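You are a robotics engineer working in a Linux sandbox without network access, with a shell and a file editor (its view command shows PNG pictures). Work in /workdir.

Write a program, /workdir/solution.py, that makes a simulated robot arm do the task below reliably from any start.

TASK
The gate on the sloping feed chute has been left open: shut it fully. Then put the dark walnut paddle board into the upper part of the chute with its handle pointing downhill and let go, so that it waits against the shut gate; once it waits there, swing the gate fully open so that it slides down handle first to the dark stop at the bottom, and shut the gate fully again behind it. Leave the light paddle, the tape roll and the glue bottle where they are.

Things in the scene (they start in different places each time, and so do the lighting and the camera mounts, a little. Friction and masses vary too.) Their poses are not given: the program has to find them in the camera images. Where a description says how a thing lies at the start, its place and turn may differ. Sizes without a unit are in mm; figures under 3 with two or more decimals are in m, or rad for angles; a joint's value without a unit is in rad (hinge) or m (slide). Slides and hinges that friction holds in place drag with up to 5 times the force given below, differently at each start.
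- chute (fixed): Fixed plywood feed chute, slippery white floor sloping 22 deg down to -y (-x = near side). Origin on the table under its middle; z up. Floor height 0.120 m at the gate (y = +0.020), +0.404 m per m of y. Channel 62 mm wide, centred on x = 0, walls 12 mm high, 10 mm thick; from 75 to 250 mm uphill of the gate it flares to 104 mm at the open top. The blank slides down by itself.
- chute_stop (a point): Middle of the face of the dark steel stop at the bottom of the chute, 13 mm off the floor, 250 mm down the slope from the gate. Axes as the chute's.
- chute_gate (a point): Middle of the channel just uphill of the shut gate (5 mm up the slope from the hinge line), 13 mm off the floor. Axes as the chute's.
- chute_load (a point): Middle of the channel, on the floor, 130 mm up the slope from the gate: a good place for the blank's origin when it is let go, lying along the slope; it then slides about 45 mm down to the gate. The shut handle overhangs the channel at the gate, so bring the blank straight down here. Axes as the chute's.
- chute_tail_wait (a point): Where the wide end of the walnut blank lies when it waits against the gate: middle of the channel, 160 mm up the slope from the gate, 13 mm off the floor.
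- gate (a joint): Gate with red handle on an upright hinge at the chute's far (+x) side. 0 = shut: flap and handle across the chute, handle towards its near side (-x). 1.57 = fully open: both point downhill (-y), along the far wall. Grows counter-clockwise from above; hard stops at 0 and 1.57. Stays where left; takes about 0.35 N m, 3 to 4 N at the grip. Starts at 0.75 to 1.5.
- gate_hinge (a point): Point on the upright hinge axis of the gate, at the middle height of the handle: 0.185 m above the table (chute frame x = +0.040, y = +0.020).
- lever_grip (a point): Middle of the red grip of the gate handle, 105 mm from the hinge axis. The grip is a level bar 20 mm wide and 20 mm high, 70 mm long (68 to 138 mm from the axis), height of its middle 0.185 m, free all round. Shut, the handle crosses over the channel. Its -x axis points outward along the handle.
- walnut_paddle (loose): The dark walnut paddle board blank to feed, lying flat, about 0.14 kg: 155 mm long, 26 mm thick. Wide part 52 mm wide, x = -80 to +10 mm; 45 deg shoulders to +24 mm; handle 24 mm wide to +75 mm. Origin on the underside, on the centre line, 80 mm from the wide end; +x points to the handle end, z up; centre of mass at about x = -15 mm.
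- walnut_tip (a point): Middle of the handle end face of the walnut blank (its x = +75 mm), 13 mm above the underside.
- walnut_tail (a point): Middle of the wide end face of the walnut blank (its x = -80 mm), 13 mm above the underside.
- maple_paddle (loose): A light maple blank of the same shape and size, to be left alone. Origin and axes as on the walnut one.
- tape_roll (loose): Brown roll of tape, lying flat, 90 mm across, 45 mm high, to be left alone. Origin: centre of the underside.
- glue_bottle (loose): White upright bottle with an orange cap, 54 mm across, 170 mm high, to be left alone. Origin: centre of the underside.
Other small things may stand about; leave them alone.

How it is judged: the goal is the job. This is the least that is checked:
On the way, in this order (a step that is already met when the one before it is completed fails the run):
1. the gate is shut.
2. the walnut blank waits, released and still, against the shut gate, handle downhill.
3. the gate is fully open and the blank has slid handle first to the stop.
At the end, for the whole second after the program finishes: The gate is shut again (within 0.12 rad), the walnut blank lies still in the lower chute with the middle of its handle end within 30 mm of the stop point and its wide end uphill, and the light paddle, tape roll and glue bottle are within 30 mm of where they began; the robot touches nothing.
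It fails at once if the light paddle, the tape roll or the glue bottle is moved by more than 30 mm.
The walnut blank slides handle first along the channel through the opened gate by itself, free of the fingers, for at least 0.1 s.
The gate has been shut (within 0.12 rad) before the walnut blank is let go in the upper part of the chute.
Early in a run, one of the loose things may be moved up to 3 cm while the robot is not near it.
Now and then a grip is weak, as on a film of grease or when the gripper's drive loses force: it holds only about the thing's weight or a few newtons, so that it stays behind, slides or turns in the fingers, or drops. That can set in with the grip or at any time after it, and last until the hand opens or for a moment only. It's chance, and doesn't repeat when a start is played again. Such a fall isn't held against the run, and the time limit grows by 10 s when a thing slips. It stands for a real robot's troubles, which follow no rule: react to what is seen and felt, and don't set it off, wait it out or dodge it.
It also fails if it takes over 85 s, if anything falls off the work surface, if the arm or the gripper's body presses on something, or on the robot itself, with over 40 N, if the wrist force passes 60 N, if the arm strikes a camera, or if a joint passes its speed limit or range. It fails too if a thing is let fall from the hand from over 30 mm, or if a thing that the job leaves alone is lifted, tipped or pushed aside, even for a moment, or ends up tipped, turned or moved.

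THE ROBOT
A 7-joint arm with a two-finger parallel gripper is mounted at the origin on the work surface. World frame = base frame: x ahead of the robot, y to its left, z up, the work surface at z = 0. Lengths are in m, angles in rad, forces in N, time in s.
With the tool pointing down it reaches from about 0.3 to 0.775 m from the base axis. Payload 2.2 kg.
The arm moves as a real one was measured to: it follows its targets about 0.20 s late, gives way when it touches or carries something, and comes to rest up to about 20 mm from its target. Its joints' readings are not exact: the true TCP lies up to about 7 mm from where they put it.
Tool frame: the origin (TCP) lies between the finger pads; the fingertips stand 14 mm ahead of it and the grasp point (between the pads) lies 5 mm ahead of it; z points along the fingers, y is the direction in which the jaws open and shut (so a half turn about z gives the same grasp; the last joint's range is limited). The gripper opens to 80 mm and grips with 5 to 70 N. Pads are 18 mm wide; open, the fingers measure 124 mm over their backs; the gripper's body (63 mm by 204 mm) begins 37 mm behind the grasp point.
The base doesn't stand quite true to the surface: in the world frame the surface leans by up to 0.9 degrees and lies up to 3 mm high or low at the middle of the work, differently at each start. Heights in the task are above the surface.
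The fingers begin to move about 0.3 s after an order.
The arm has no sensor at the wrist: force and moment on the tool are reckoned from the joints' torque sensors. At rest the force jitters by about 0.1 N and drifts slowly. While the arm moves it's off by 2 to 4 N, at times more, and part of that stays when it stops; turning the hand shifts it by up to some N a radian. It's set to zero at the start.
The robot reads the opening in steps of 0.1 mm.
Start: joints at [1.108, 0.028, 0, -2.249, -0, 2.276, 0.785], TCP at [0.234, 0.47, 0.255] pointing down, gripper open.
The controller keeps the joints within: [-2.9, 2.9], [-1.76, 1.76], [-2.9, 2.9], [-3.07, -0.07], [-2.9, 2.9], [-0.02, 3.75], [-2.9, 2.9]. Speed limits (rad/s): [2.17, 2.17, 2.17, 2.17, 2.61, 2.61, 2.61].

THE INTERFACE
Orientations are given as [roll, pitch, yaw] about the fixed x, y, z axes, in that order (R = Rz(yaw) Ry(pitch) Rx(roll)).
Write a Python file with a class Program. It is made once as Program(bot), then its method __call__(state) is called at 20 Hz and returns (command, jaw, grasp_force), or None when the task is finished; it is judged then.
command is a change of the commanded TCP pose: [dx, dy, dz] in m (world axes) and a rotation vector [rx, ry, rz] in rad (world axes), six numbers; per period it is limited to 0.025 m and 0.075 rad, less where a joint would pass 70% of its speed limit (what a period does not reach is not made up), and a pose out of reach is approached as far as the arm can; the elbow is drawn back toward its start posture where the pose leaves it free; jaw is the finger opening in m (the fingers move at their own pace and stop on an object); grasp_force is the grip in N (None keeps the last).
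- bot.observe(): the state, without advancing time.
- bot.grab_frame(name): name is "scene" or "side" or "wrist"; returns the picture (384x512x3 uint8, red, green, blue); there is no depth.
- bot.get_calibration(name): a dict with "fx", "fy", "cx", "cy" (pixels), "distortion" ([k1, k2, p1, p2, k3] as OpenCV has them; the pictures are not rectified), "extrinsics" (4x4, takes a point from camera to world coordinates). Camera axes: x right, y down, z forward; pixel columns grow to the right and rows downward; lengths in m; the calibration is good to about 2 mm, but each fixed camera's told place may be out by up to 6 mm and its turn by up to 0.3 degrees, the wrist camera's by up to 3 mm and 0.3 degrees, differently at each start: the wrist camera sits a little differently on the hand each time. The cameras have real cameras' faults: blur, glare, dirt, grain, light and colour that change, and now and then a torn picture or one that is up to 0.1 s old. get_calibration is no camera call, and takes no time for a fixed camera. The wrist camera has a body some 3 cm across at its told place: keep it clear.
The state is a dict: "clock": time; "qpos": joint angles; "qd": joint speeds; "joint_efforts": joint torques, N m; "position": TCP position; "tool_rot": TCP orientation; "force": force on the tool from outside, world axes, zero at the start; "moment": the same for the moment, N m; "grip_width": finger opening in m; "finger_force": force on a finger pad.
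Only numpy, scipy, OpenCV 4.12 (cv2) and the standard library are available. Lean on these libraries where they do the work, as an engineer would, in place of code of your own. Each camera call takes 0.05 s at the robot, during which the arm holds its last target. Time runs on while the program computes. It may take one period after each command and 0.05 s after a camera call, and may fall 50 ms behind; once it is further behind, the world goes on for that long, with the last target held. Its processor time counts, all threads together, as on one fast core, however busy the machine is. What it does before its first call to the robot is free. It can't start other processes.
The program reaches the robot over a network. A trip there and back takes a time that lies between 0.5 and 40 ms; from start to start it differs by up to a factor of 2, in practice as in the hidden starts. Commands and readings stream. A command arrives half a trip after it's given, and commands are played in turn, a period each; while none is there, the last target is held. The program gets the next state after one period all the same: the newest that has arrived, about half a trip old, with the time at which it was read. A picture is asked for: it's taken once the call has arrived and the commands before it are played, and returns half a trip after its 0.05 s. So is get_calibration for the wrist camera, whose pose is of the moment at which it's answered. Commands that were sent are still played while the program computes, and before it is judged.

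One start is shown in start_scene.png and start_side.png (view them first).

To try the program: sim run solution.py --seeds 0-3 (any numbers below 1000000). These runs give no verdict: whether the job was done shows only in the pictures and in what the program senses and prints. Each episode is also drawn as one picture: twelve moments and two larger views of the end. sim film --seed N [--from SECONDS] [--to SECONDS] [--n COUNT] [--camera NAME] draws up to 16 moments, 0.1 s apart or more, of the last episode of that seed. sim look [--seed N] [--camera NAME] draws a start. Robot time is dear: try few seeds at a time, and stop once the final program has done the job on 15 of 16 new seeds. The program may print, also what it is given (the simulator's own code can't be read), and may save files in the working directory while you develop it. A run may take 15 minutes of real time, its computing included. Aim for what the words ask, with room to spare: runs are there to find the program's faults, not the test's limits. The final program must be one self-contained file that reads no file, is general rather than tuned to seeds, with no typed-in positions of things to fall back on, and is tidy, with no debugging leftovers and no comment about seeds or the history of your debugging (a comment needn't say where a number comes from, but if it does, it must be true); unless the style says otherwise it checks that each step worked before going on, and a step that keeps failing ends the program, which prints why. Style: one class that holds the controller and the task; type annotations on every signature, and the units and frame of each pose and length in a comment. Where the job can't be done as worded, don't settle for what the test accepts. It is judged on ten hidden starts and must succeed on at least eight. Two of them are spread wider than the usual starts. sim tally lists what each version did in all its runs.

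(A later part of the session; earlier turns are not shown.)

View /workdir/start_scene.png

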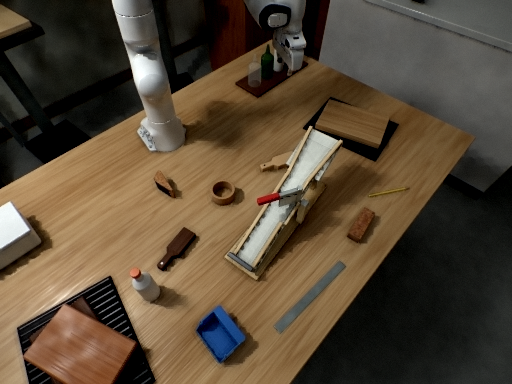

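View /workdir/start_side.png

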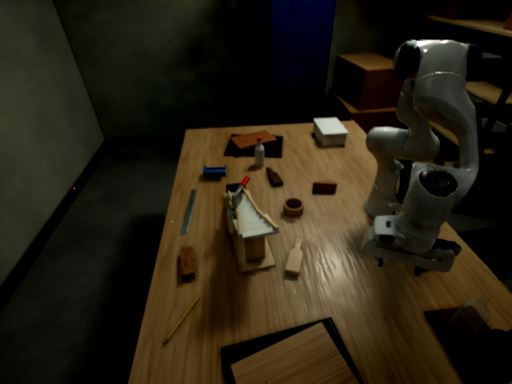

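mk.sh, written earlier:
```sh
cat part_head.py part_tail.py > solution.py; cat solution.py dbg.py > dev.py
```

```bash
cd /workdir && ls && cat part_head.py
```

```bash
cd /workdir && cat part_tail.py; cat mk.sh dbg.py ed.py tr.py
```

```text
bfit.py
brief.sh
common.py
data
dbg.py
dev.py
drop.py
ed.py
explore.py
feat.py
force.py
geo.py
gfit.py
hue.py
ik.py
looks
m1.png
m2.png
m3.png
m4.png
mk.sh
mont.py
old
part_head.py
part_tail.py
pics
rect.py
regress.py
runs
shots.py
show.py
sm.sh
solution.py
start_scene.png
start_side.png
stats.py
tr.py
vtest.py
"""Shut the chute's gate, load the walnut blank, let it through and shut the gate again.

Everything is located with the wrist camera, by fitting the known shapes to colour edges.

Units: m, rad, N, s; px in pictures. A "pose" is [x, y, z, roll, pitch, yaw], a "frame" is the
same as a 4x4 matrix; both are in the world frame unless a comment names another. Frames:
  chute: origin on the table under the chute's middle, y uphill, z up.
  slope: origin on the floor, mid-channel at the gate; x as the chute's, y up the slope,
         z normal to the floor.
  lever: origin on the hinge axis at handle height, x outward along the handle, z up.
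  blank: origin on the underside, x towards the handle end, z up.
  tool:  origin at the TCP, z along the fingers, y across the jaws, camera on the +x side.
"""
from __future__ import annotations

from collections import deque
from typing import Any, Callable, Generator

import cv2
import numpy as np
from scipy.optimize import least_squares
from scipy.spatial.transform import Rotation

Array = np.ndarray
Shot = dict[str, Any]  # a wrist picture: its calibration and colour features
Part = tuple[Callable[[Array], Array], Array, str]  # parameters -> frame, edges, feature
Steps = Generator[None, None, Any]  # yields once per control period

PERIOD = 0.05  # s

# Chute and gate (m, rad).
INCLINE = np.radians(22.0)
GATE_ON_FLOOR = (0.0, 0.020, 0.120)  # chute frame: origin of the slope frame
HINGE = (0.040, 0.020, 0.185)  # chute frame
GATE_OPEN = 1.57
GRIP_RADIUS = 0.103  # hinge axis to the middle of the red grip
GRIP_WIDTH = 0.020
GRIP_ENDS = (0.070, 0.137)  # lever frame: x of the ends of the rounded grip, as it looks
GRIP_SECTION = ((0.009, -0.006), (0.009, 0.006), (0.006, 0.009), (-0.006, 0.009),  # lever y, z
                (-0.009, 0.006), (-0.009, -0.006), (-0.006, -0.009), (0.006, -0.009))
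WALL_HEIGHT = 0.012
STOP_Y = -0.250  # slope frame: face of the stop
WAIT_Y = 0.014  # slope frame: the blank's tip when its top edge leans on the shut flap
LOAD_Y = 0.138  # slope frame: the blank's origin when it is let go

# Walnut blank (m, blank frame).
BLANK_OUTLINE = ((-0.080, -0.026), (0.010, -0.026), (0.024, -0.012), (0.075, -0.012),
                 (0.075, 0.012), (0.024, 0.012), (0.010, 0.026), (-0.080, 0.026))
BLANK_THICKNESS = 0.026
BLANK_WIDTH = 0.052
BLANK_TIP_X = 0.075
BLANK_MASS_X = -0.015

BOTTLE_SIZE = (0.027, 0.170)  # m: radius, height
TAPE_SIZE = (0.045, 0.045)  # m: radius, height

# Arm and hand.
FINGERTIP = 0.014  # m, tool frame: z of the fingertips
GRASP_POINT = 0.005  # m, tool frame: z of the pads' middle
JAW_OPEN = 0.080  # m
LAG = 0.25  # s by which the readings trail the targets
SPEED, TURN_RATE = 0.3, 0.85  # m/s, rad/s: averages over a free move
WRIST_MIDDLE, WRIST_RANGE = 0.785, 2.1  # rad: tool yaw less the arm's bearing; middle, safe swing
REACH = (0.285, 0.775)  # m from the base axis: where the wrist may be with the hand down
CAMERA_PITCH = -0.37  # rad: tool pitch at which the camera looks straight down
TRAVEL_HEIGHT = 0.30  # m: TCP height that clears everything, also with the blank in hand
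TIP_HEIGHT = 0.012  # m, blank frame: z of the fingertips in the grasp, level with the wall tops
CLEARANCE = 0.012  # m wanted between the hand and other things
# Tool poses from which the camera sweeps the reachable part of the table.
LOOKOUTS = tuple(np.array([x, y, 0.42, np.pi, CAMERA_PITCH, 0.0])
                 for x, y in ((0.47, 0.0), (0.36, 0.22), (0.36, -0.22), (0.62, 0.0)))


def frame_of(pose: Array | tuple[float, ...]) -> Array:
    """The 4x4 matrix of a pose."""
    frame = np.eye(4)
    frame[:3, :3] = Rotation.from_euler("xyz", pose[3:6]).as_matrix()
    frame[:3, 3] = pose[:3]
    return frame


def pose_of(frame: Array) -> Array:
    """The pose of a 4x4 matrix."""
    return np.r_[frame[:3, 3], Rotation.from_matrix(frame[:3, :3]).as_euler("xyz")]


def apply(frame: Array, points: Array | tuple[Any, ...]) -> Array:
    """Take points (m) from a frame to its parent."""
    return np.asarray(points) @ frame[:3, :3].T + frame[:3, 3]


def wrap(angle: float | Array, middle: float = 0.0) -> float | Array:
    """The same angle within half a turn of `middle` (rad)."""
    return (angle - middle + np.pi) % (2 * np.pi) + middle - np.pi


def slope_frame(chute: Array) -> Array:
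    """World frame of the slope, from the chute's pose."""
    return frame_of(chute) @ frame_of((*GATE_ON_FLOOR, INCLINE, 0.0, 0.0))


def lever_frame(chute: Array, gate: float) -> Array:
    """World frame of the lever, from the chute's pose and the gate's angle (rad)."""
    return frame_of(chute) @ frame_of((*HINGE, 0.0, 0.0, np.pi + gate))


def side_edges(line: tuple[Any, ...], low: float, high: float, step: float) -> Array:
    """Sample, every `step` m, the top and bottom edges of upright faces standing on a line.

    The solid lies left of the line (x, y in m), from height `low` to `high` (m).
    Each row holds a point, the edge's direction and the normals of its two faces.
    """
    rows = []
    for start, end in zip(np.array(line[:-1]), np.array(line[1:])):
        length = np.linalg.norm(end - start)
        dx, dy = (end - start) / length
        count = max(1, round(length / step))
        for share in (np.arange(count) + 0.75) / (count + 0.5):
            for z, cap in ((low, -1.0), (high, 1.0)):
                rows.append([(*(start + share * (end - start)), z), (dx, dy, 0.0),
                             (dy, -dx, 0.0), (0.0, 0.0, cap)])
    return np.array(rows)


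def prism_edges(outline: tuple[Any, ...], low: float, high: float, step: float) -> Array:
    """Edge samples, as in side_edges, of a prism on a counter-clockwise outline (m)."""
    corners = np.c_[np.array(outline), np.zeros(len(outline))]
    normals = np.cross(np.roll(corners, -1, axis=0) - corners, (0.0, 0.0, 1.0))
    normals /= np.linalg.norm(normals, axis=1, keepdims=True)
    upright = [[(*corner[:2], z), (0.0, 0.0, 1.0), before, after]
               for corner, before, after in zip(corners, np.roll(normals, 1, axis=0), normals)
               if np.cross(before, after)[2] > 0
               for z in np.arange(low + step, high - step / 2, step)]
    return np.concatenate([side_edges((*outline, outline[0]), low, high, step), upright])


# Slope frame: the walls' inner faces (the far one gives way to the flap below the gate),
# the floor's upper end, and the line where the white floor is seen to end at the stop.
WALL_EDGES = np.concatenate([
    side_edges(((-0.031, -0.24), (-0.031, 0.075), (-0.052, 0.25)), 0.0, WALL_HEIGHT, 0.008),
    side_edges(((0.052, 0.25), (0.031, 0.075), (0.031, 0.02)), 0.0, WALL_HEIGHT, 0.008),
    side_edges(((0.031, -0.10), (0.031, -0.24)), 0.0, WALL_HEIGHT, 0.008),
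    side_edges(((-0.045, 0.25), (0.045, 0.25)), 0.0, 0.0, 0.008)])
STOP_EDGES = side_edges(((0.026, STOP_Y - 0.004), (-0.026, STOP_Y - 0.004)), 0.0, 0.03, 0.005)
GRIP_EDGES = prism_edges(GRIP_SECTION, *GRIP_ENDS, 0.005)[..., [2, 0, 1]]  # lever frame
BLANK_EDGES = prism_edges(BLANK_OUTLINE, 0.0, BLANK_THICKNESS, 0.005)  # blank frame
BLANK_EDGES[:, 0] -= 0.0005 * BLANK_EDGES[:, 2:].sum(axis=1)  # its edges are rounded off
# The ways the blank can lie: its frame in a frame on the support, and its footprint there (m).
FLAT = (np.eye(4), BLANK_OUTLINE)
ON_EDGE = (frame_of((0.0, BLANK_THICKNESS / 2, BLANK_WIDTH / 2, np.pi / 2, 0.0, 0.0)),
           ((-0.080, -0.014), (0.075, -0.014), (0.075, 0.014), (-0.080, 0.014)))


def project(shot: Shot, points: Array) -> Array:
    """Pixels of world points (m); points outside the lens's field land off the picture."""
    local = apply(shot["from_world"], points.reshape(-1, 3))
    local[:, 2] = np.maximum(local[:, 2], np.hypot(local[:, 0], local[:, 1]) / 2.5 + 1e-6)
    pixels = cv2.projectPoints(local, np.zeros(3), np.zeros(3), shot["lens"], shot["warp"])[0]
    return pixels.reshape(*points.shape[:-1], 2)


def back_project(shot: Shot, pixels: Array, height: float) -> Array:
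    """World points (m) at which the pixels' rays meet the level plane z = height."""
    rays = cv2.undistortPointsIter(
        np.asarray(pixels, float).reshape(-1, 1, 2), shot["lens"], shot["warp"], None, None,
        (cv2.TERM_CRITERIA_COUNT, 30, 0.0)).reshape(-1, 2)
    rays = np.c_[rays, np.ones(len(rays))] @ shot["from_world"][:3, :3]
    return shot["eye"] + rays * (height - shot["eye"][2]) / rays[:, 2:]


def sample(shot: Shot, feature: str, pixels: Array) -> Array:
    """A feature at a 2-D array of pixels; NaN off the picture and behind the gripper."""
    return cv2.remap(shot[feature], pixels.astype(np.float32), None, cv2.INTER_LINEAR,
                     borderMode=cv2.BORDER_CONSTANT, borderValue=np.nan)


def table_level(shot: Shot, feature: str) -> float:
    """A feature's value on the table, which fills most of the picture."""
    return float(np.nanmedian(shot[feature][::8, ::8]))


def make_shot(picture: Array, calibration: dict[str, Any], tool: Array, jaw: float) -> Shot:
    """Colour features of a wrist picture taken with the tool frame and jaw opening (m) given."""
    c = calibration
    shot = {"lens": np.array([[c["fx"], 0, c["cx"]], [0, c["fy"], c["cy"]], [0, 0, 1.0]]),
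            "warp": np.asarray(c["distortion"], float),
            "from_world": np.linalg.inv(c["extrinsics"]),
            "eye": np.asarray(c["extrinsics"])[:3, 3]}
    smooth = cv2.GaussianBlur(picture.astype(np.float32), (0, 0), 0.8)
    r, g, b = cv2.split(smooth)
    log_r, log_g, log_b = cv2.split(np.log(smooth + 12))
    features = {"red": 1.5 * (r - g - np.maximum(g - b, 0)) / (r + g + b + 150),  # the grip
                "wood": (log_r + log_g) / 2 - log_b,  # plywood against the white floor
                "grey": log_g,
                "dark": log_r + log_b - 2.6 * log_g}  # walnut and steel, more than shadows
    # Tool frame (m): hulls round the two fingers and the gripper's body, with a margin.
    hidden = np.zeros(r.shape, np.uint8)
    for side in (-1, 1):
        finger = [(x, side * (jaw / 2 + y), z) for x in (-0.012, 0.011)
                  for y, z in ((-0.003, 0.015), (0.017, 0.015), (-0.003, -0.03), (0.028, -0.03))]
        cv2.fillConvexPoly(hidden, cv2.convexHull(
            np.int32(project(shot, apply(tool, finger)))), 1)
    rim = project(shot, apply(tool, [(0.02, y, -0.032) for y in np.linspace(-0.11, 0.11, 23)]))
    cv2.fillPoly(hidden, [np.int32([*rim, (rim[-1, 0], len(r)), (rim[0, 0], len(r))])], 1)
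    return shot | {name: np.where(hidden, np.float32(np.nan), feature)
                   for name, feature in features.items()}


def match_edges(shot: Shot, frame: Array, edges: Array, feature: str,
                reach: int) -> tuple[Array, Array, Array, Array]:
    """Look within `reach` px of a solid's outline for the place where the feature falls off.

    Returns the matched points (m, the solid's frame), their pixels, the outline's normals in the
    picture, and which of all the outline's points were in view.
    """
    to_eye = apply(np.linalg.inv(frame), shot["eye"]) - edges[:, 0]
    facing = np.einsum("nij,nj->ni", edges[:, 2:], to_eye) > 0
    point, along, first, second = edges[facing[:, 0] != facing[:, 1]].transpose(1, 0, 2)
    pixel, ahead, outside = project(shot, apply(frame, np.array(
        [point, point + 1e-3 * along, point + 1e-3 * (first + second)])))
    normal = (ahead - pixel) @ np.array([[0.0, 1.0], [-1.0, 0.0]])
    normal /= np.linalg.norm(normal, axis=1, keepdims=True) + 1e-9
    normal *= np.sign(np.sum(normal * (outside - pixel), axis=1, keepdims=True))
    offsets = np.arange(-reach - 2.0, reach + 2.1, 0.5)
    profile = sample(shot, feature, pixel[:, None] + offsets[:, None] * normal[:, None])
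    in_view = np.isfinite(profile).all(axis=1)
    fall = np.nan_to_num(profile[:, :-6] - profile[:, 6:])
    best = 1 + np.argmax((fall * np.exp(-0.5 * (offsets[3:-3] / reach) ** 2))[:, 1:-1], axis=1)
    near = np.exp(-0.5 * ((np.arange(fall.shape[1]) - best[:, None]) / 3.0) ** 2)
    peak = fall[np.arange(len(fall)), best]
    weight = near * np.maximum(fall - 0.6 * peak[:, None], 0) + 1e-12
    shift = weight @ offsets[3:-3] / weight.sum(axis=1)
    found = in_view & (peak > max(0.05, 0.25 * np.percentile(peak, 80)))
    return point[found], (pixel + shift[:, None] * normal)[found], normal[found], in_view


def fit(shot: Shot, parts: list[Part], guess: Array, spread: Array,
        reaches: tuple[int, ...], least_seen: float) -> tuple[Array, list[float]]:
    """Fit parameters, known to about `spread` round `guess`, to the parts' outlines.

    Returns them, and for each part the share of its outline in view that was found in place.
    At least the share `least_seen` of an outline is counted as being in view.
    """
    def misses(scaled: Array) -> list[Array]:
        """Each part's distances (px) from its matched edges."""
        return [np.sum((project(shot, apply(place(guess + spread * scaled), point)) - pixel)
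                       * normal, axis=1) if len(point) else np.zeros(0)
                for (place, _, _), (point, pixel, normal, _) in zip(parts, matches)]

    def residuals(scaled: Array) -> Array:
        """Outlier-proof edge distances, followed by the pull of the guess."""
        miss = np.concatenate(misses(scaled)) / softness
        return np.r_[0.5 * softness * np.sign(miss) * np.sqrt(np.log1p(miss ** 2)), scaled]

    scaled = np.zeros(len(guess))
    for reach in reaches:
        matches = [match_edges(shot, place(guess + spread * scaled), edges, feature, reach)
                   for place, edges, feature in parts]
        softness = reach / 3.0  # px
        scaled = least_squares(residuals, scaled, method="lm", ftol=1e-3, max_nfev=40).x
    shares = [float(np.sum(np.abs(miss) < 2.0) / max(seen.sum(), least_seen * len(seen), 1))
              for miss, (_, _, _, seen) in zip(misses(scaled), matches)]
    return guess + spread * scaled, shares


def fit_chute(shot: Shot, chute: Array, gate: float,
              spread: Array) -> tuple[Array, float, float]:
    """Refine the empty chute's pose and the gate's angle; also returns the quality (0 to 1)."""
    parts = [(slope_frame, WALL_EDGES, "wood"), (slope_frame, STOP_EDGES, "dark"),
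             (lambda p: lever_frame(p, p[6]), GRIP_EDGES, "red")]
    fitted, shares = fit(shot, parts, np.r_[chute, gate], spread, (10, 6, 4, 3), 0.4)
    return fitted[:6], fitted[6], float(np.dot(shares, (0.5, 0.2, 0.3)))


def fit_gate(shot: Shot, chute: Array) -> tuple[float, float]:
    """The gate's angle (rad) on a chute of known pose, and the fit's quality (0 to 1)."""
    angles = np.arange(-0.1, GATE_OPEN + 0.11, 0.02)
    spine = np.linspace((GRIP_ENDS[0], 0, 0), (GRIP_ENDS[1], 0, 0), 10)
    spines = np.array([apply(lever_frame(chute, angle), spine) for angle in angles])
    red = np.nan_to_num(sample(shot, "red", project(shot, spines))).mean(axis=1)
    guess = np.r_[chute, angles[red >= red.max() - 0.05].mean()]
    spread = np.array([0.003, 0.003, 0.003, 1e-4, 1e-4, 1e-4, 0.1])
    fitted, (share,) = fit(shot, [(lambda p: lever_frame(p, p[6]), GRIP_EDGES, "red")],
                           guess, spread, (12, 6, 4, 3), 0.6)
    return fitted[6], share


def red_bars(shot: Shot) -> list[tuple[Array, float]]:
    """Middle (world x, y in m) and heading (rad) of each red blob that could be the grip."""
    red = np.nan_to_num(shot["red"])
    mask = np.uint8(red > max(0.12, 0.5 * cv2.blur(red, (7, 7)).max()))
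    bars = []
    for contour in cv2.findContours(mask, cv2.RETR_EXTERNAL, cv2.CHAIN_APPROX_NONE)[0]:
        if len(contour) > 30:
            outline = np.float32(1000 * back_project(shot, contour, HINGE[2])[:, :2])  # mm
            middle, (length, width), degrees = cv2.minAreaRect(outline)
            if 45 < max(length, width) < 105 and 12 < min(length, width) < 45:
                bars.append((np.array(middle) / 1000,
                             np.radians(degrees + (90 if width > length else 0))))
    return bars


def find_chute(shot: Shot) -> tuple[Array, float, float]:
    """The chute's pose, the gate's angle and the fit's quality, with no earlier knowledge.

    The red grip gives the hinge; the chute is turned about it until floor and walls line up.
    """
    along = np.linspace(-0.23, 0.23, 40)  # m, slope frame
    half = np.interp(along, (0.075, 0.25), (0.031, 0.052))
    lanes = np.array([np.c_[side * (half + out), along, np.full_like(along, z)]
                      for out, z in ((0.005, WALL_HEIGHT), (-0.012, 0.0)) for side in (-1, 1)])
    guesses = []
    for middle, heading in red_bars(shot):
        for outward in (heading, heading + np.pi):
            hinge = middle - GRIP_RADIUS * np.array([np.cos(outward), np.sin(outward)])
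            for gate in np.arange(-0.12, GATE_OPEN + 0.13, 0.03):
                chute = np.array([0, 0, 0, 0, 0, wrap(outward - np.pi - gate)])
                chute[:2] = hinge - apply(frame_of(chute), HINGE)[:2]
                wood = sample(shot, "wood", project(shot, apply(slope_frame(chute), lanes)))
                contrast = np.nan_to_num(wood[:2].mean(axis=0) - wood[2:].max(axis=0))
                guesses.append((contrast.mean(), chute, gate))
    guesses.sort(key=lambda guess: -guess[0])
    best = (np.zeros(6), 0.0, 0.0)
    for _, chute, gate in guesses[:3]:
        spread = np.array([0.015, 0.015, 0.005, 0.01, 0.01, 0.08, 0.1])
        best = max(best, fit_chute(shot, chute, gate, spread), key=lambda result: result[2])
        if best[2] > 0.85:
            break
    return best


def top_view(shot: Shot, feature: str, plane: Array, half_size: tuple[float, float],
             cell: float) -> tuple[Array, Array]:
    """A feature resampled on a frame's xy plane, and each cell's place (m) in that frame."""
    x, y = np.meshgrid(*(np.arange(-half, half, cell) for half in half_size))
    cells = np.dstack([x, y, np.zeros_like(x)])
    return sample(shot, feature, project(shot, apply(plane, cells))), cells


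def fit_blank(shot: Shot, guess: Array, spread: Array, reaches: tuple[int, ...],
              least_seen: float) -> tuple[Array, float]:
    """Refine the walnut blank's frame; `spread` is a pose in the blank frame.

    Also returns the fit's quality (0 to 1), which is 0 for a thing too light to be walnut.
    """
    step, (share,) = fit(shot, [(lambda p: guess @ frame_of(p), BLANK_EDGES, "dark")],
                         np.zeros(6), spread, reaches, least_seen)
    blank = guess @ frame_of(step)
    # Blank frame (m): points inside the wide part and the handle.
    core = [(x, y, BLANK_THICKNESS / 2) for y, end in ((-0.016, 0.0), (0.0, 0.05), (0.016, 0.0))
            for x in np.arange(-0.07, end, 0.005)]
    pixels = project(shot, apply(blank, [core]))
    dark, red = (sample(shot, name, pixels) - table_level(shot, name) for name in ("dark", "red"))
    if np.sum(dark > 0.2) < 0.7 * max(np.isfinite(dark).sum(), 15):
        return blank, 0.0
    brown = 0.025 < np.nanmedian(red) < 0.3  # neither black nor the grip's red
    return blank, share if brown else 0.75 * share


def find_blank(shot: Shot, support: Array, half_size: tuple[float, float],
               lie: tuple[Array, tuple[Any, ...]]) -> tuple[Array, float]:
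    """Frame and fit quality of the walnut blank lying FLAT or ON_EDGE on a frame's xy plane.

    `half_size` (m, that frame) bounds the search.
    """
    cell = 0.005  # m
    rest, footprint = lie
    plane = support @ frame_of((0, 0, rest[2, 3] + BLANK_THICKNESS / 2, 0, 0, 0))
    dark, cells = top_view(shot, "dark", plane, half_size, cell)
    dark = np.maximum(np.nan_to_num(dark - table_level(shot, "dark")), 0.0)
    wider = cv2.getStructuringElement(cv2.MORPH_ELLIPSE, (21, 21))  # than the blank: shadows, mats
    dark = np.minimum(cv2.morphologyEx(dark, cv2.MORPH_TOPHAT, wider), 0.7)
    yaws = np.radians(np.arange(0, 360, 10))
    scores = []
    for yaw in yaws:
        corners = apply(frame_of((0, 0, 0, 0, 0, yaw)), np.pad(footprint, ((0, 0), (0, 1))))
        inside = cv2.fillPoly(np.zeros((45, 45), np.uint8),
                              [np.int32(16 * (corners[:, :2] / cell + 22))], 1, shift=4)
        ring = cv2.dilate(inside, cv2.getStructuringElement(cv2.MORPH_ELLIPSE, (9, 9))) - inside
        scores.append(cv2.filter2D(dark, -1, inside / inside.sum() - ring / ring.sum()))
    scores = np.array(scores)
    best = (np.eye(4), 0.0)
    for _ in range(4):
        turn, row, column = np.unravel_index(scores.argmax(), scores.shape)
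        if scores[turn, row, column] < 0.08 or best[1] > 0.8:
            break
        guess = support @ frame_of((*cells[row, column], 0, 0, yaws[turn])) @ rest
        spread = np.r_[np.abs((0.015, 0.015, 0.003) @ rest[:3, :3]),
                       np.abs((0.01, 0.01, 0.15) @ rest[:3, :3])]
        best = max(best, fit_blank(shot, guess, spread, (8, 5, 3), 0.9),
                   key=lambda result: result[1])
        same_way = np.abs(wrap(yaws - yaws[turn])) < np.pi / 2
        scores[same_way, max(row - 10, 0):row + 11, max(column - 10, 0):column + 11] = 0
    return best


def find_bottle(shot: Shot, around: Array) -> Array | None:
    """World x, y (m) of the glue bottle near a world point: an orange cap on a white body."""
    def layer(feature: str, height: float) -> Array:
        """How far a feature exceeds the table's, on a level plane `height` m up."""
        view = top_view(shot, feature, frame_of((*around[:2], height, 0, 0, 0)), half_size, cell)[0]
        return np.nan_to_num(view - table_level(shot, feature))

    half_size, cell, cap_height = (0.25, 0.25), 0.005, 0.162  # m
    cap = cv2.erode(layer("wood", cap_height), np.ones((3, 3)))
    red = cv2.dilate(layer("red", cap_height), np.ones((5, 5)))
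    body = cv2.erode(-np.max([layer("wood", z) for z in (0.02, 0.05, 0.08)], axis=0),
                     np.ones((3, 3)))
    score = cv2.blur(np.where((cap > 0.15) & (body > 0.03) & (red < 0.35), cap + body, 0), (3, 3))
    if score.max() < 0.2:
        return None
    row, column = np.unravel_index(score.argmax(), score.shape)
    return around[:2] - half_size + cell * np.array([column, row])


def find_tape(shot: Shot, around: Array) -> Array | None:
    """World x, y (m) of the tape roll near a world point: the best circle of about its size."""
    cell = 0.002  # m
    grey, cells = top_view(shot, "grey", frame_of((*around[:2], TAPE_SIZE[1], 0, 0, 0)),
                           (0.3, 0.3), cell)
    grey = np.uint8(np.clip(170 + 130 * np.nan_to_num(grey - np.nanmedian(grey)), 0, 255))
    radius = round(TAPE_SIZE[0] / cell)
    circles = cv2.HoughCircles(grey, cv2.HOUGH_GRADIENT_ALT, 1, 2, param1=100, param2=0.8,
                               minRadius=radius - 7, maxRadius=radius + 3)
    if circles is None:
        return None
    column, row = np.int32(circles[0, 0, :2])
    return around[:2] + cells[row, column, :2]
```

```text


def box_points(low: tuple[float, ...], high: tuple[float, ...]) -> Array:
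    """Points at most 16 mm apart on the faces of a box (m)."""
    axes = [np.linspace(a, b, 1 + int(np.ceil((b - a) / 0.016))) for a, b in zip(low, high)]
    grid = np.stack(np.meshgrid(*axes), axis=-1).reshape(-1, 3)
    return grid[(np.isclose(grid, low) | np.isclose(grid, high)).any(axis=1)]


# Tool frame (m): body, camera with the wrist's front, open fingers, wrist.
HAND_POINTS = np.concatenate([
    box_points((-0.03, -0.102, -0.1), (0.03, 0.102, -0.032)),
    box_points((0.03, -0.018, -0.16), (0.094, 0.018, -0.062)),
    *(box_points((-0.009, y - 0.007, -0.005), (0.009, y + 0.007, FINGERTIP))
      for y in (-0.047, 0.047)),
    *(box_points((-0.01, y - 0.01, -0.032), (0.01, y + 0.01, -0.01)) for y in (-0.052, 0.052)),
    [(radius * np.cos(angle), radius * np.sin(angle), z)
     for radius, z in ((0.046, -0.12), (0.05, -0.14), (0.058, -0.16), (0.06, -0.18), (0.06, -0.2))
     for angle in np.radians(np.arange(0, 360, 20))]])


def clearance(points: Array, chute: Array, posts: list[tuple[Array, float, float]]) -> float:
    """Least distance (m) from world points to the chute, with its gate shut, and to posts.

    A post is a standing cylinder: world x, y, then radius and height (m).
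    """
    boxes = ((frame_of(chute), (((-0.066, -0.232, 0.0), (0.066, 0.232, 0.012)),  # base
                                ((-0.036, 0.15, 0.0), (0.036, 0.205, 0.18)),  # leg
                                ((-0.098, 0.01, 0.175), (0.07, 0.03, 0.2)))),  # lever
             (slope_frame(chute), (((-0.048, -0.25, -0.012), (0.048, 0.09, 0.012)),  # channel
                                   ((-0.064, 0.09, -0.012), (0.064, 0.252, 0.012)),  # flare
                                   ((-0.036, -0.25, -0.2), (0.036, 0.1, 0.0)),  # underside
                                   ((-0.048, -0.268, -0.01), (0.048, -0.25, 0.04)))))  # stop
    gaps = []
    for frame, corners in boxes:
        local = apply(np.linalg.inv(frame), points)
        gaps += [np.maximum(low - local, local - high) for low, high in np.array(corners)]
    gaps += [np.c_[np.linalg.norm(points[:, :2] - place, axis=1) - radius, points[:, 2] - height]
             for place, radius, height in posts]
    return min(np.min(np.linalg.norm(np.maximum(gap, 0), axis=1) + np.minimum(gap.max(axis=1), 0))
               for gap in gaps)


def tool_pose(frame: Array) -> Array:
    """Pose of a downward tool frame, with roll near pi and yaw as the last joint reaches it."""
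    pose = pose_of(frame)
    pose[3] = wrap(pose[3], np.pi)
    pose[5] = wrap(pose[5], np.arctan2(pose[1], pose[0]) + WRIST_MIDDLE / 2)
    return pose


def grasp_turns(blank: Array) -> list[float]:
    """Yaws of the hand on the blank (rad, blank frame) that the last joint allows; best first."""
    x, y, _, _, _, yaw = pose_of(blank)
    return [turn for turn in (np.pi, 0.0)
            if abs(wrap(yaw + turn - np.arctan2(y, x) - WRIST_MIDDLE)) < WRIST_RANGE]


def at_height(pose: Array, height: float) -> Array:
    """The pose with its z set to `height` (m)."""
    return np.r_[pose[:2], height, pose[3:]]


class Program:
    """Controller and task. The task is a generator that runs on by one step each period."""

    def __init__(self, bot: Any) -> None:
        cv2.setNumThreads(1)
        self.bot = bot
        self.forces: deque[Array] = deque(maxlen=3)  # N, world axes: the latest readings
        self.pose = np.zeros(6)  # tool pose as read
        self.sense(bot.observe())
        self.goal = self.pose.copy()  # tool pose wanted now
        self.goals = deque([np.r_[self.clock, self.goal]], maxlen=20)  # s, then the pose
        self.trim = np.zeros(6)  # m, rad: added to the goal against the arm's standing error
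        self.trimming = True  # off while the hand is meant to touch something
        self.sent = frame_of(self.goal)  # the target that the commands so far add up to
        self.jaw, self.squeeze = JAW_OPEN, 20.0  # m, N
        self.chute = np.zeros(6)  # pose, once seen
        self.gate = 0.0  # rad, once seen
        self.chute_empty = True  # False once the blank may hide its edges
        self.view: Shot = {}  # the latest shot from above the gate
        self.blank: Array | None = None  # frame, as last seen
        self.posts: dict[str, tuple[Array, float, float]] = {}  # bottle and tape; see clearance()
        self.steps = self.task()

    def __call__(self, state: dict[str, Any]) -> tuple[Array, float, float] | None:
        self.sense(state)
        try:
            next(self.steps)
        except StopIteration:
            return None
        except RuntimeError as failure:
            print(f"Giving up after {self.clock:.1f} s: {failure}")
            return None
        return self.command(), self.jaw, self.squeeze

    # Controller.

    def sense(self, state: dict[str, Any]) -> None:
        """Take in a new state."""
        self.clock = float(state["clock"])  # s
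        pose = tool_pose(frame_of(np.r_[state["position"], state["tool_rot"]]))
        step = np.abs(wrap(pose - self.pose))
        self.pose, self.at_rest = pose, step[:3].max() < 0.0005 and step[3:].max() < 0.001
        self.width = float(state["grip_width"])  # m
        self.pad_force = float(state["finger_force"])  # N
        self.forces.append(np.asarray(state["force"]))
        self.force = np.mean(self.forces, axis=0)  # N, world axes

    def command(self) -> Array:
        """The change of target (m, rad; world axes) that takes the arm to the trimmed goal."""
        self.goals.append(np.r_[self.clock, self.goal])
        times, *past = np.array(self.goals).T
        due = np.array([np.interp(self.clock - LAG, times, values) for values in past])
        if self.trimming:
            pace = np.linalg.norm((self.goal - due) / (0.012, 0.012, 0.012, 0.05, 0.05, 0.05))
            error = np.r_[(due - self.pose)[:3], wrap((due - self.pose)[3:])]
            limit = np.array([0.04, 0.04, 0.04, 0.2, 0.2, 0.2])
            self.trim = np.clip(self.trim + 2.0 * PERIOD * error / (1 + pace ** 2), -limit, limit)
        target = frame_of(self.goal + self.trim)
        shift = target[:3, 3] - self.sent[:3, 3]
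        turn = Rotation.from_matrix(target[:3, :3] @ self.sent[:3, :3].T).as_rotvec()
        shift /= max(1.0, np.linalg.norm(shift) / 0.024)
        turn /= max(1.0, np.linalg.norm(turn) / 0.07)
        self.sent[:3, 3] += shift
        self.sent[:3, :3] = Rotation.from_rotvec(turn).as_matrix() @ self.sent[:3, :3]
        return np.r_[shift, turn]

    def wait(self, duration: float, done: Callable[[], bool] = bool) -> Steps:
        """Hold the goal for `duration` s, or until `done`; returns whether it was."""
        end = self.clock + duration
        while self.clock < end and not done():
            yield
        return done()

    def move(self, pose: Array, speed: float = SPEED, stop: Callable[[], bool] = bool) -> Steps:
        """Take the goal straight to a tool pose at `speed` m/s; False if `stop` cut it short."""
        start, change = self.goal.copy(), pose - self.goal
        if np.abs(change).max() < 1e-4:
            return True
        bearing = np.arctan2(pose[1], pose[0]) - np.arctan2(start[1], start[0])
        turn = max(np.linalg.norm(change[3:]), 0.85 * abs(change[5] - bearing))
        duration = max(np.linalg.norm(change[:3]) / speed, turn / TURN_RATE) + 0.2
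        for share in np.linspace(0, 1, 1 + int(np.ceil(duration / PERIOD)))[1:]:
            if stop():
                return False
            self.goal = start + change * share ** 2 * (3 - 2 * share)
            yield
        return True

    def travel(self, pose: Array, stop: Callable[[], bool] = bool) -> Steps:
        """Move to a tool pose above the things, rising clear of them first."""
        if self.goal[2] < TRAVEL_HEIGHT - 0.05:
            if not (yield from self.move(at_height(self.goal, TRAVEL_HEIGHT), stop=stop)):
                return False
        return (yield from self.move(pose, stop=stop))

    def settle(self, tolerance: float, stop: Callable[[], bool] = bool) -> Steps:
        """Wait for the TCP to be within `tolerance` m of the goal; False if stopped or far off."""
        yield from self.wait(LAG, stop)
        yield from self.wait(1.2, lambda: stop() or bool(
            np.linalg.norm((self.goal - self.pose)[:3]) < tolerance
            and np.linalg.norm(wrap((self.goal - self.pose)[3:])) < 12 * tolerance))
        return not stop() and np.linalg.norm((self.goal - self.pose)[:3]) < 0.008

    def bump_guard(self, limit: float) -> Callable[[], bool]:
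        """A test for the force changing by over `limit` N from now, which also ends the push."""
        def bumped() -> bool:
            if np.linalg.norm(self.force - before) <= limit:
                return False
            self.goal = self.pose.copy()
            return True

        before = self.force.copy()
        return bumped

    def grip(self, force: float) -> Steps:
        """Close the jaws with `force` N until they stand still."""
        self.trimming = False
        self.jaw, self.squeeze = 0.0, force
        yield from self.wait(0.4)
        for _ in range(10):
            before = self.width
            yield from self.wait(0.12)
            if abs(self.width - before) < 0.0005:
                break

    def release(self, opening: float) -> Steps:
        """Stop pushing, and open the jaws to `opening` m."""
        self.goal = self.pose.copy()
        self.jaw = opening
        yield from self.wait(1.2, lambda: self.width > opening - 0.006)
        self.trimming = True

    # Seeing.

    def look(self) -> Steps:
        """Come to rest and return a shot: the median of three wrist pictures."""
        yield from self.wait(LAG)
        self.trimming = False
        yield from self.wait(0.8, lambda: self.at_rest)
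        a, b = (self.bot.grab_frame("wrist") for _ in range(2))
        calibration = self.bot.get_calibration("wrist")
        c = self.bot.grab_frame("wrist")
        self.trimming = True
        picture = np.maximum(np.minimum(a, b), np.minimum(np.maximum(a, b), c))
        return make_shot(picture, calibration, frame_of(self.pose), self.width)

    def locate_chute(self) -> Steps:
        """Find the chute and its gate; note the blank and the bottle if they are in view."""
        for lookout in LOOKOUTS:
            yield from self.travel(lookout)
            shot = yield from self.look()
            self.chute, self.gate, quality = find_chute(shot)
            if quality > 0.65:
                self.spot_blank(shot, 0.7)
                return
        raise RuntimeError("the chute was not found")

    def spot_blank(self, shot: Shot, least_quality: float) -> bool:
        """Note where a shot shows the walnut blank, and the bottle and tape roll near it."""
        table = frame_of((0.53, 0.0, self.chute[2], 0.0, 0.0, 0.0))  # middle of the arm's reach
        supports = ((table, (0.33, 0.55)), (slope_frame(self.chute), (0.12, 0.3)))
        blank, quality = None, least_quality
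        for lie in (FLAT, ON_EDGE):
            for support, half_size in supports:
                if quality < 0.88:
                    blank, quality = max((blank, quality), find_blank(shot, support, half_size, lie),
                                         key=lambda result: result[1])
        self.blank = blank
        if blank is None:
            return False
        middle = apply(blank, (BLANK_MASS_X, 0.0, 0.0))
        for name, find, size in (("bottle", find_bottle, BOTTLE_SIZE),
                                 ("tape", find_tape, TAPE_SIZE)):
            place = find(shot, middle)
            if place is not None and clearance(np.r_[place, 0.0][None], self.chute,
                                               [(middle[:2], 0.02, 1.0)]) > 0.8 * size[0]:
                self.posts[name] = (place, *size)
        return True

    def locate_blank(self) -> Steps:
        """Find the walnut blank afresh, with a last look from straight above it."""
        for lookout in (None, *LOOKOUTS):
            if lookout is not None:
                yield from self.travel(lookout)
                self.spot_blank((yield from self.look()), 0.7)
            if self.blank is not None:
                yaw = pose_of(self.blank)[5] + grasp_turns(self.blank)[0]
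                place = self.blank[:2, 3] - 0.06 * np.array([np.cos(yaw), np.sin(yaw)])
                place *= np.clip(np.hypot(*place), 0.36, 0.68) / np.hypot(*place)
                yield from self.travel(tool_pose(frame_of(
                    (*place, 0.37, np.pi, 0.6 * CAMERA_PITCH, yaw))))
                if self.spot_blank((yield from self.look()), 0.7):
                    return
        raise RuntimeError("the walnut blank was not found")

    def inspect_gate(self) -> Steps:
        """Measure the gate's angle from above its grip; refine the chute's pose while empty."""
        for _ in range(3):
            yield from self.travel(at_height(self.grip_pose(self.gate), TRAVEL_HEIGHT))
            self.view = yield from self.look()
            if self.chute_empty:
                spread = np.array([0.008, 0.008, 0.004, 0.008, 0.008, 0.008, 0.1])
                chute, _, quality = fit_chute(self.view, self.chute, self.gate, spread)
                if quality > 0.6:
                    self.chute = chute
            gate, quality = fit_gate(self.view, self.chute)
            if quality > 0.55:
                self.gate = gate
                return
        raise RuntimeError("the gate's grip cannot be seen from above")

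    def blank_rests_at(self, tip_y: float) -> bool:
        """Whether the blank lies handle downhill in the channel, tip at slope y = `tip_y` (m)."""
        wanted = slope_frame(self.chute) @ frame_of((0, tip_y + BLANK_TIP_X, 0, 0, 0, -np.pi / 2))
        spread = np.array([0.01, 0.005, 0.003, 0.02, 0.02, 0.08])
        blank, quality = fit_blank(self.view, wanted, spread, (14, 8, 4), 0.4)
        off = np.abs(pose_of(np.linalg.inv(wanted) @ blank))
        return bool(quality > 0.35 and off[0] < 0.015 and off[1] < 0.012 and off[5] < 0.25)

    # The gate.

    def grip_pose(self, gate: float) -> Array:
        """Tool pose that holds the red grip with the gate at an angle (rad)."""
        place = apply(lever_frame(self.chute, gate), (GRIP_RADIUS, 0.0, GRASP_POINT))
        return tool_pose(frame_of((*place, np.pi, 0.0, self.chute[5] + gate)))

    def swing(self, target: float) -> Steps:
        """Turn the held gate towards its hard stop at `target` rad until it goes no further.

        The arm is soft, so its goal runs ahead along the arc by as much as the hinge's drag asks.
        """
        way = np.sign(target - GATE_OPEN / 2)
        to_shut_lever = np.linalg.inv(lever_frame(self.chute, 0.0))
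        strained = self.bump_guard(35.0)
        aim, rate, angles = self.gate, 0.0, []  # rad, rad/s, rad
        while not strained():
            x, y, _ = apply(to_shut_lever, self.pose[:3])
< truncated lines 301-314 >
...elf.chute, ahead)[:3, 1]
            yield
        self.gate = np.clip(self.gate, 0.0, GATE_OPEN)

    def set_gate(self, target: float) -> Steps:
        """Bring the gate, just inspected, to its hard stop at `target` rad, and see it there."""
        tries = 0
        while abs(self.gate - target) > 0.07:
            if tries == 3:
                raise RuntimeError(f"the gate stays at {self.gate:.2f} rad, not {target:.2f}")
            tries += 1
            self.jaw = 0.05
            bumped = self.bump_guard(12.0)
            if ((yield from self.move(self.grip_pose(self.gate), 0.16, bumped))
                    and (yield from self.settle(0.004, bumped))):
                yield from self.grip(40.0)
                if abs(self.width - GRIP_WIDTH) < 0.008:
                    yield from self.swing(target)
            yield from self.release(np.clip(self.width + 0.01, 0.046, JAW_OPEN))
            yield from self.move(at_height(self.goal, self.goal[2] + 0.06))
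            self.jaw = JAW_OPEN
            yield from self.inspect_gate()

    # The blank.

    def room(self, poses: list[Array] | Array) -> float:
        """Least distance (m) from the hand to other things and to the limits of the arm's reach.

        The tool poses share one orientation.
        """
        turned = frame_of(np.r_[0, 0, 0, poses[0][3:]])
        places = np.array(poses)[:, :3]
        points = (apply(turned, HAND_POINTS) + places[:, None]).reshape(-1, 3)
        reach = np.linalg.norm((apply(turned, (0.0, 0.0, -0.2)) + places)[:, :2], axis=1)
        return min(clearance(points, self.chute, list(self.posts.values())),
                   reach.min() - REACH[0], REACH[1] - reach.max())

    def plan_grasp(self, turns: list[float]) -> tuple[list[Array], float]:
        """Tool poses from travel height down to a grasp across the flat blank's wide part.

        Where chute, bottle or tape are in the way, the grasp is moved along the blank, the hand
        is leant, or it comes in from the side that is away from the chute. Also returns which
        of the hand's `turns` on the blank (rad) it uses.
        """
        across, _, height = apply(np.linalg.inv(frame_of(self.chute)), self.blank[:3, 3])
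        away = frame_of(self.chute)[:3, 0] * np.sign(across)
        tips = TIP_HEIGHT + (0.004 if height > 0.02 else 0.0)  # m: in the chute, over its walls
        options = sorted(  # cost, as the clearance (m) that an option must gain, then the option
            (abs(x - BLANK_MASS_X) / 15 + abs(pitch) / 200 + abs(roll) / 50 + side / 50
             + rank / 200, x, pitch, roll, side, turn)
            for x in (BLANK_MASS_X, -0.002, -0.03, -0.05) for pitch in (0.0, -0.3, 0.3)
            for roll in (0.0, -0.1, 0.1, -0.18, 0.18) for side in (0.0, 0.03, 0.06)
            for rank, turn in enumerate(turns))
        best, best_score = None, -0.012  # m: less than the margins in the shapes can make up for
        for cost, x, pitch, roll, side, turn in options:
            score = CLEARANCE - cost
            if score <= best_score:
                break
            grasp = tool_pose(
                self.blank @ frame_of((x, 0, tips + abs(roll) / 80, np.pi + roll, pitch, turn))
                @ frame_of((0, 0, -FINGERTIP, 0, 0, 0)))
            above = at_height(grasp, grasp[2] + 0.028)
            beside = above + np.r_[side * away, 0, 0, 0]
            top = at_height(beside, max(TRAVEL_HEIGHT, grasp[2] + 0.14))
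            for poses in ([grasp, above], np.linspace(beside, top, 12)):
                if score > best_score:
                    score = min(score, self.room(poses) - cost)
            if score > best_score:
                best, best_score = ([top, beside, above, grasp], turn), score
        if best is None:
            raise RuntimeError("the walnut blank lies where the hand cannot get at it")
        return best

    def topple_blank(self) -> Steps:
        """Lay the blank flat from its edge: straddle it and tip its top to the freer side."""
        middle = apply(self.blank, (0.0, 0.0, BLANK_THICKNESS / 2))
        heading = np.arctan2(self.blank[1, 0], self.blank[0, 0])
        start = np.r_[middle[:2], middle[2] + 0.011 + FINGERTIP, np.pi, 0.0,
                      wrap(2 * heading, 2 * WRIST_MIDDLE) / 2]
        if self.room([start]) < -0.005:
            raise RuntimeError("the walnut blank stands on edge where the hand cannot get at it")
        spine = apply(self.blank, [(x, 0.0, BLANK_THICKNESS / 2) for x in (-0.08, 0.0, 0.075)])
        way = max((self.blank[:3, 2], -self.blank[:3, 2]), key=lambda side: clearance(
            spine + BLANK_WIDTH * side, self.chute, list(self.posts.values())))
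        touch = start + np.r_[way * (JAW_OPEN - BLANK_THICKNESS) / 2, 0, 0, 0]
        yield from self.travel(at_height(start, TRAVEL_HEIGHT))
        bumped = self.bump_guard(10.0)
        if ((yield from self.move(start, 0.18, bumped))
                and (yield from self.move(touch, 0.08, bumped))
                and (yield from self.settle(0.004, bumped))):
            # Rising with the blank's top keeps the pad's friction from holding it down.
            yield from self.move(touch + np.r_[0.036 * way[:2], 0.022, 0, 0, 0], 0.08, bumped)
            yield from self.wait(LAG)

    def dropped(self) -> bool:
        """Whether the closed jaws no longer span the blank's wide part."""
        return abs(self.width - BLANK_WIDTH) > 0.008

    def pick_blank(self) -> Steps:
        """Grasp the blank and lift it; returns its frame in the tool frame, or None on failure."""
        (top, beside, _, grasp), turn = self.plan_grasp(grasp_turns(self.blank))
        yield from self.travel(top)
        bumped = self.bump_guard(15.0)
        if not (yield from self.move(at_height(beside, grasp[2] + 0.11), stop=bumped)):
            return None
        spread = np.array([0.01, 0.01, 0.004, 0.015, 0.015, 0.1])
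        blank, quality = fit_blank((yield from self.look()), self.blank, spread, (14, 7, 4, 3), 0.5)
        if quality < 0.65:
            return None
        shift = (blank - self.blank)[:2, 3]  # m: the far view's error, which the posts share
        self.posts = {name: (place + shift, *size) for name, (place, *size) in self.posts.items()}
        self.blank = blank
        (_, beside, above, grasp), _ = self.plan_grasp([turn])
        bumped = self.bump_guard(10.0)
        arrived = ((yield from self.move(at_height(beside, self.goal[2]), 0.1, bumped))
                   and (yield from self.move(beside, 0.14, bumped))
                   and (yield from self.move(above, 0.08, bumped))
                   and (yield from self.settle(0.004, bumped))
                   and (yield from self.move(grasp, 0.06, bumped))
                   and (yield from self.settle(0.002, bumped)))
        if not arrived and np.linalg.norm((self.pose - grasp)[:3]) > 0.005:
            yield from self.move(at_height(self.goal, self.goal[2] + 0.02))
            yield from self.move(at_height(beside, self.goal[2]))
            return None
        yield from self.grip(50.0)
        if self.dropped() or self.pad_force < 0.5 * self.squeeze:
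            yield from self.release(JAW_OPEN)
        held = np.linalg.inv(frame_of(self.pose)) @ self.blank
        held[1, 3] = 0.0  # the jaws centre it
        self.trimming = True
        yield from self.move(above, 0.1)
        yield from self.move(beside, 0.1)
        return None if self.dropped() else held

    def see_in_hand(self, held: Array) -> Steps:
        """The blank's frame in the tool frame, measured anew: it may have slid or turned."""
        shot = yield from self.look()
        tool, spread = frame_of(self.pose), np.array([0.008, 0.004, 0.005, 0.02, 0.15, 0.02])
        best = (tool @ held, 0.55)
        for pitch in (0.0, -0.3, 0.3, -0.6, 0.6):  # rad about the pads
            if best[1] < 0.75:
                guess = tool @ frame_of((0, 0, 0, 0, pitch, 0)) @ held
                best = max(best, fit_blank(shot, guess, spread, (30, 15, 8, 4), 0.25),
                           key=lambda result: result[1])
        held = np.linalg.inv(tool) @ best[0]
        held[1, 3] = 0.0  # the jaws centre it
        return held

    def lower_until_touch(self, height: float) -> Steps:
        """Lower the held blank until it is felt to land, which should be at TCP z = `height` m."""
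        self.trimming = False
        before = self.force[2]
        while self.goal[2] > height - 0.018 and not self.dropped():
            if self.force[2] - before > (4.0 if self.pose[2] < height + 0.008 else 10.0):
                break
            self.goal = at_height(self.goal, self.goal[2] - 0.025 * PERIOD)
            yield

    def place_blank(self, held: Array) -> Steps:
        """Carry the blank, whose frame in the tool frame is `held`, to the chute and let go."""
        load = slope_frame(self.chute) @ frame_of((0, LOAD_Y, 0, 0, 0, -np.pi / 2))
        down = tool_pose(load @ np.linalg.inv(held))
        if not (yield from self.travel(at_height(down, TRAVEL_HEIGHT), self.dropped)):
            return
        for _ in range(3):
            self.trimming = True
            if not (yield from self.move(at_height(down, down[2] + 0.04), 0.15, self.dropped)):
                return
            held = yield from self.see_in_hand(held)
            down = tool_pose(load @ np.linalg.inv(held))
            bumped = self.bump_guard(10.0)
            if (yield from self.move(at_height(down, down[2] + 0.014), 0.06, bumped)):
                yield from self.settle(0.002, bumped)
            yield from self.lower_until_touch(down[2])
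            if self.pose[2] < down[2] + 0.015 or self.dropped():
                yield from self.release(0.065)
                return
        raise RuntimeError("something keeps the walnut blank off the chute's floor")

    def load_blank(self) -> Steps:
        """Get the blank to wait against the shut gate, handle downhill."""
        for _ in range(5):
            yield from self.locate_blank()
            if abs(self.blank[2, 2]) < 0.5:
                yield from self.topple_blank()
                continue
            held = yield from self.pick_blank()
            if held is not None:
                self.chute_empty = False
                yield from self.place_blank(held)
                yield from self.move(at_height(self.goal, self.goal[2] + 0.035))
            self.jaw = JAW_OPEN
            if held is not None:
                yield from self.inspect_gate()
                yield from self.set_gate(0.0)
                if self.blank_rests_at(WAIT_Y):
                    return
                self.spot_blank(self.view, 0.7)
        raise RuntimeError("the walnut blank could not be brought to wait at the gate")

    def confirm_delivery(self) -> Steps:
        """Check from above the gate that the blank lies at the stop, with a second look if not."""
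        if not self.blank_rests_at(STOP_Y):
            yield from self.wait(1.0)
            yield from self.inspect_gate()
            if not self.blank_rests_at(STOP_Y):
                raise RuntimeError("the walnut blank does not lie at the stop")

    def task(self) -> Steps:
        """The whole job."""
        yield from self.locate_chute()
        yield from self.inspect_gate()
        yield from self.set_gate(0.0)
        yield from self.load_blank()
        yield from self.set_gate(GATE_OPEN)
        yield from self.confirm_delivery()
        yield from self.set_gate(0.0)
        yield from self.confirm_delivery()
        print(f"Done after {self.clock:.1f} s.")
cat part_head.py part_tail.py > solution.py; cat solution.py dbg.py > dev.py
cat dev.py force.py > drop.py


# ---- development logging ----
import pickle as _pk, os as _os, time as _t
_L={'states':[],'shots':[],'ev':[]}
_P=Program
_SAVE=False
_NAME='/workdir/runs/r_%d'%(_t.time()*1000%1e8)
_ms=make_shot
_me=[None]
def _say(*a):
    m=' '.join(str(np.round(x,4)) if isinstance(x,(np.ndarray,float)) else str(x) for x in a)
    _L['ev'].append('%.1f %s'%(_me[0].clock,m))
def make_shot(p,c,t,j):
    _L['shots'].append((_me[0].clock,p,c,t,j)); _say('shot',len(_L['shots'])-1); return _ms(p,c,t,j)
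_fc=fit_chute
def fit_chute(*a):
    r=_fc(*a); _say('  chute',r[0],float(r[1]),r[2]); return r
_fg=fit_gate
def fit_gate(*a):
    r=_fg(*a); _say('  gate',float(r[0]),r[1]); return r
_fb=fit_blank
def fit_blank(*a):
    r=_fb(*a); _say('  blank',pose_of(r[0]),round(r[1],2),'d',pose_of(np.linalg.inv(a[1])@r[0])); return r
np.set_printoptions(suppress=True,linewidth=200)
def _w(name):
    f=getattr(_P,name)
    def g(self,*a,**k):
        _say('>',name,*[x for x in a if isinstance(x,float)])
        r=yield from f(self,*a,**k)
        _say('<',name,pose_of(r) if isinstance(r,np.ndarray) else '','w',self.width,'f',self.force.round(1),'err',(self.pose-self.goal),'gate',float(self.gate))
        return r
    setattr(_P,name,g)
for _n in ('swing','grip','release','pick_blank','place_blank','see_in_hand','topple_blank'): _w(_n)
_pg=_P.plan_grasp
def _pg2(self,t):
    R=_pg(self,t); r=R[0]; _say('plan',pose_of(np.linalg.inv(self.blank)@frame_of(r[3])),'side',r[1][:2]-r[2][:2],{k:v[0].round(3).tolist() for k,v in self.posts.items()}); return R
_P.plan_grasp=_pg2
class Program(_P):
    def __init__(self,bot):
        _me[0]=self; super().__init__(bot)
    def __call__(self,st):
        try:
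            r=super().__call__(st)
        except Exception:
            import traceback; print(traceback.format_exc()); r=None
        if self.clock>84: r=None
        _L['states'].append((st,self.goal.copy(),self.trim.copy(),self.jaw))
        if r is None or (_SAVE and len(_L['states'])%100==0):
            _os.makedirs('/workdir/runs',exist_ok=True)
            n=_NAME
            _L['chute']=self.chute
            _pk.dump(_L,open(n+'.pkl','wb')); open(n+'.txt','w').write('\n'.join(_L['ev'])+'\n'); (r is None or len(_L['states'])==100) and print(n)
        return r
class Ed:
    def __init__(s,f): s.f=f; s.s=open(f).read()
    def rep(s,a,b):
        assert s.s.count(a)==1,(s.s.count(a),a)
        s.s=s.s.replace(a,b); open(s.f,'w').write(s.s)
    def span(s,a,b,new):
        i=s.s.index(a); j=s.s.index(b,i) if b else len(s.s)
        s.s=s.s[:i]+new+s.s[j:]; open(s.f,'w').write(s.s)
H=Ed('/workdir/part_head.py'); T=Ed('/workdir/part_tail.py')
from vtest import *
import glob
f=sys.argv[1] if sys.argv[1]!='last' else sorted(glob.glob('runs/*.pkl'))[-1]
L=pickle.load(open(f,'rb')); a,b,n=float(sys.argv[2]),float(sys.argv[3]),int(sys.argv[4])
Li=np.linalg.inv(lever_frame(L['chute'],0))
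for st,g,tr,j in L['states'][::n]:
    if a<=st['clock']<=b:
        p=np.r_[st['position'],st['tool_rot']]; e=p-g; e[3:]=wrap(e[3:]); x,y,z=apply(Li,p[:3])
        print('%.2f'%st['clock'],p[:3].round(4),'e',(e*1000).round(0),'tr',(tr*1000).round(0),'f',np.round(st['force'],1),'w %.4f ff %.0f ang %.3f r %.4f qd %.3f'%(st['grip_width'],st['finger_force'],np.arctan2(y,x),np.hypot(x,y),abs(st['qd']).max()))
```

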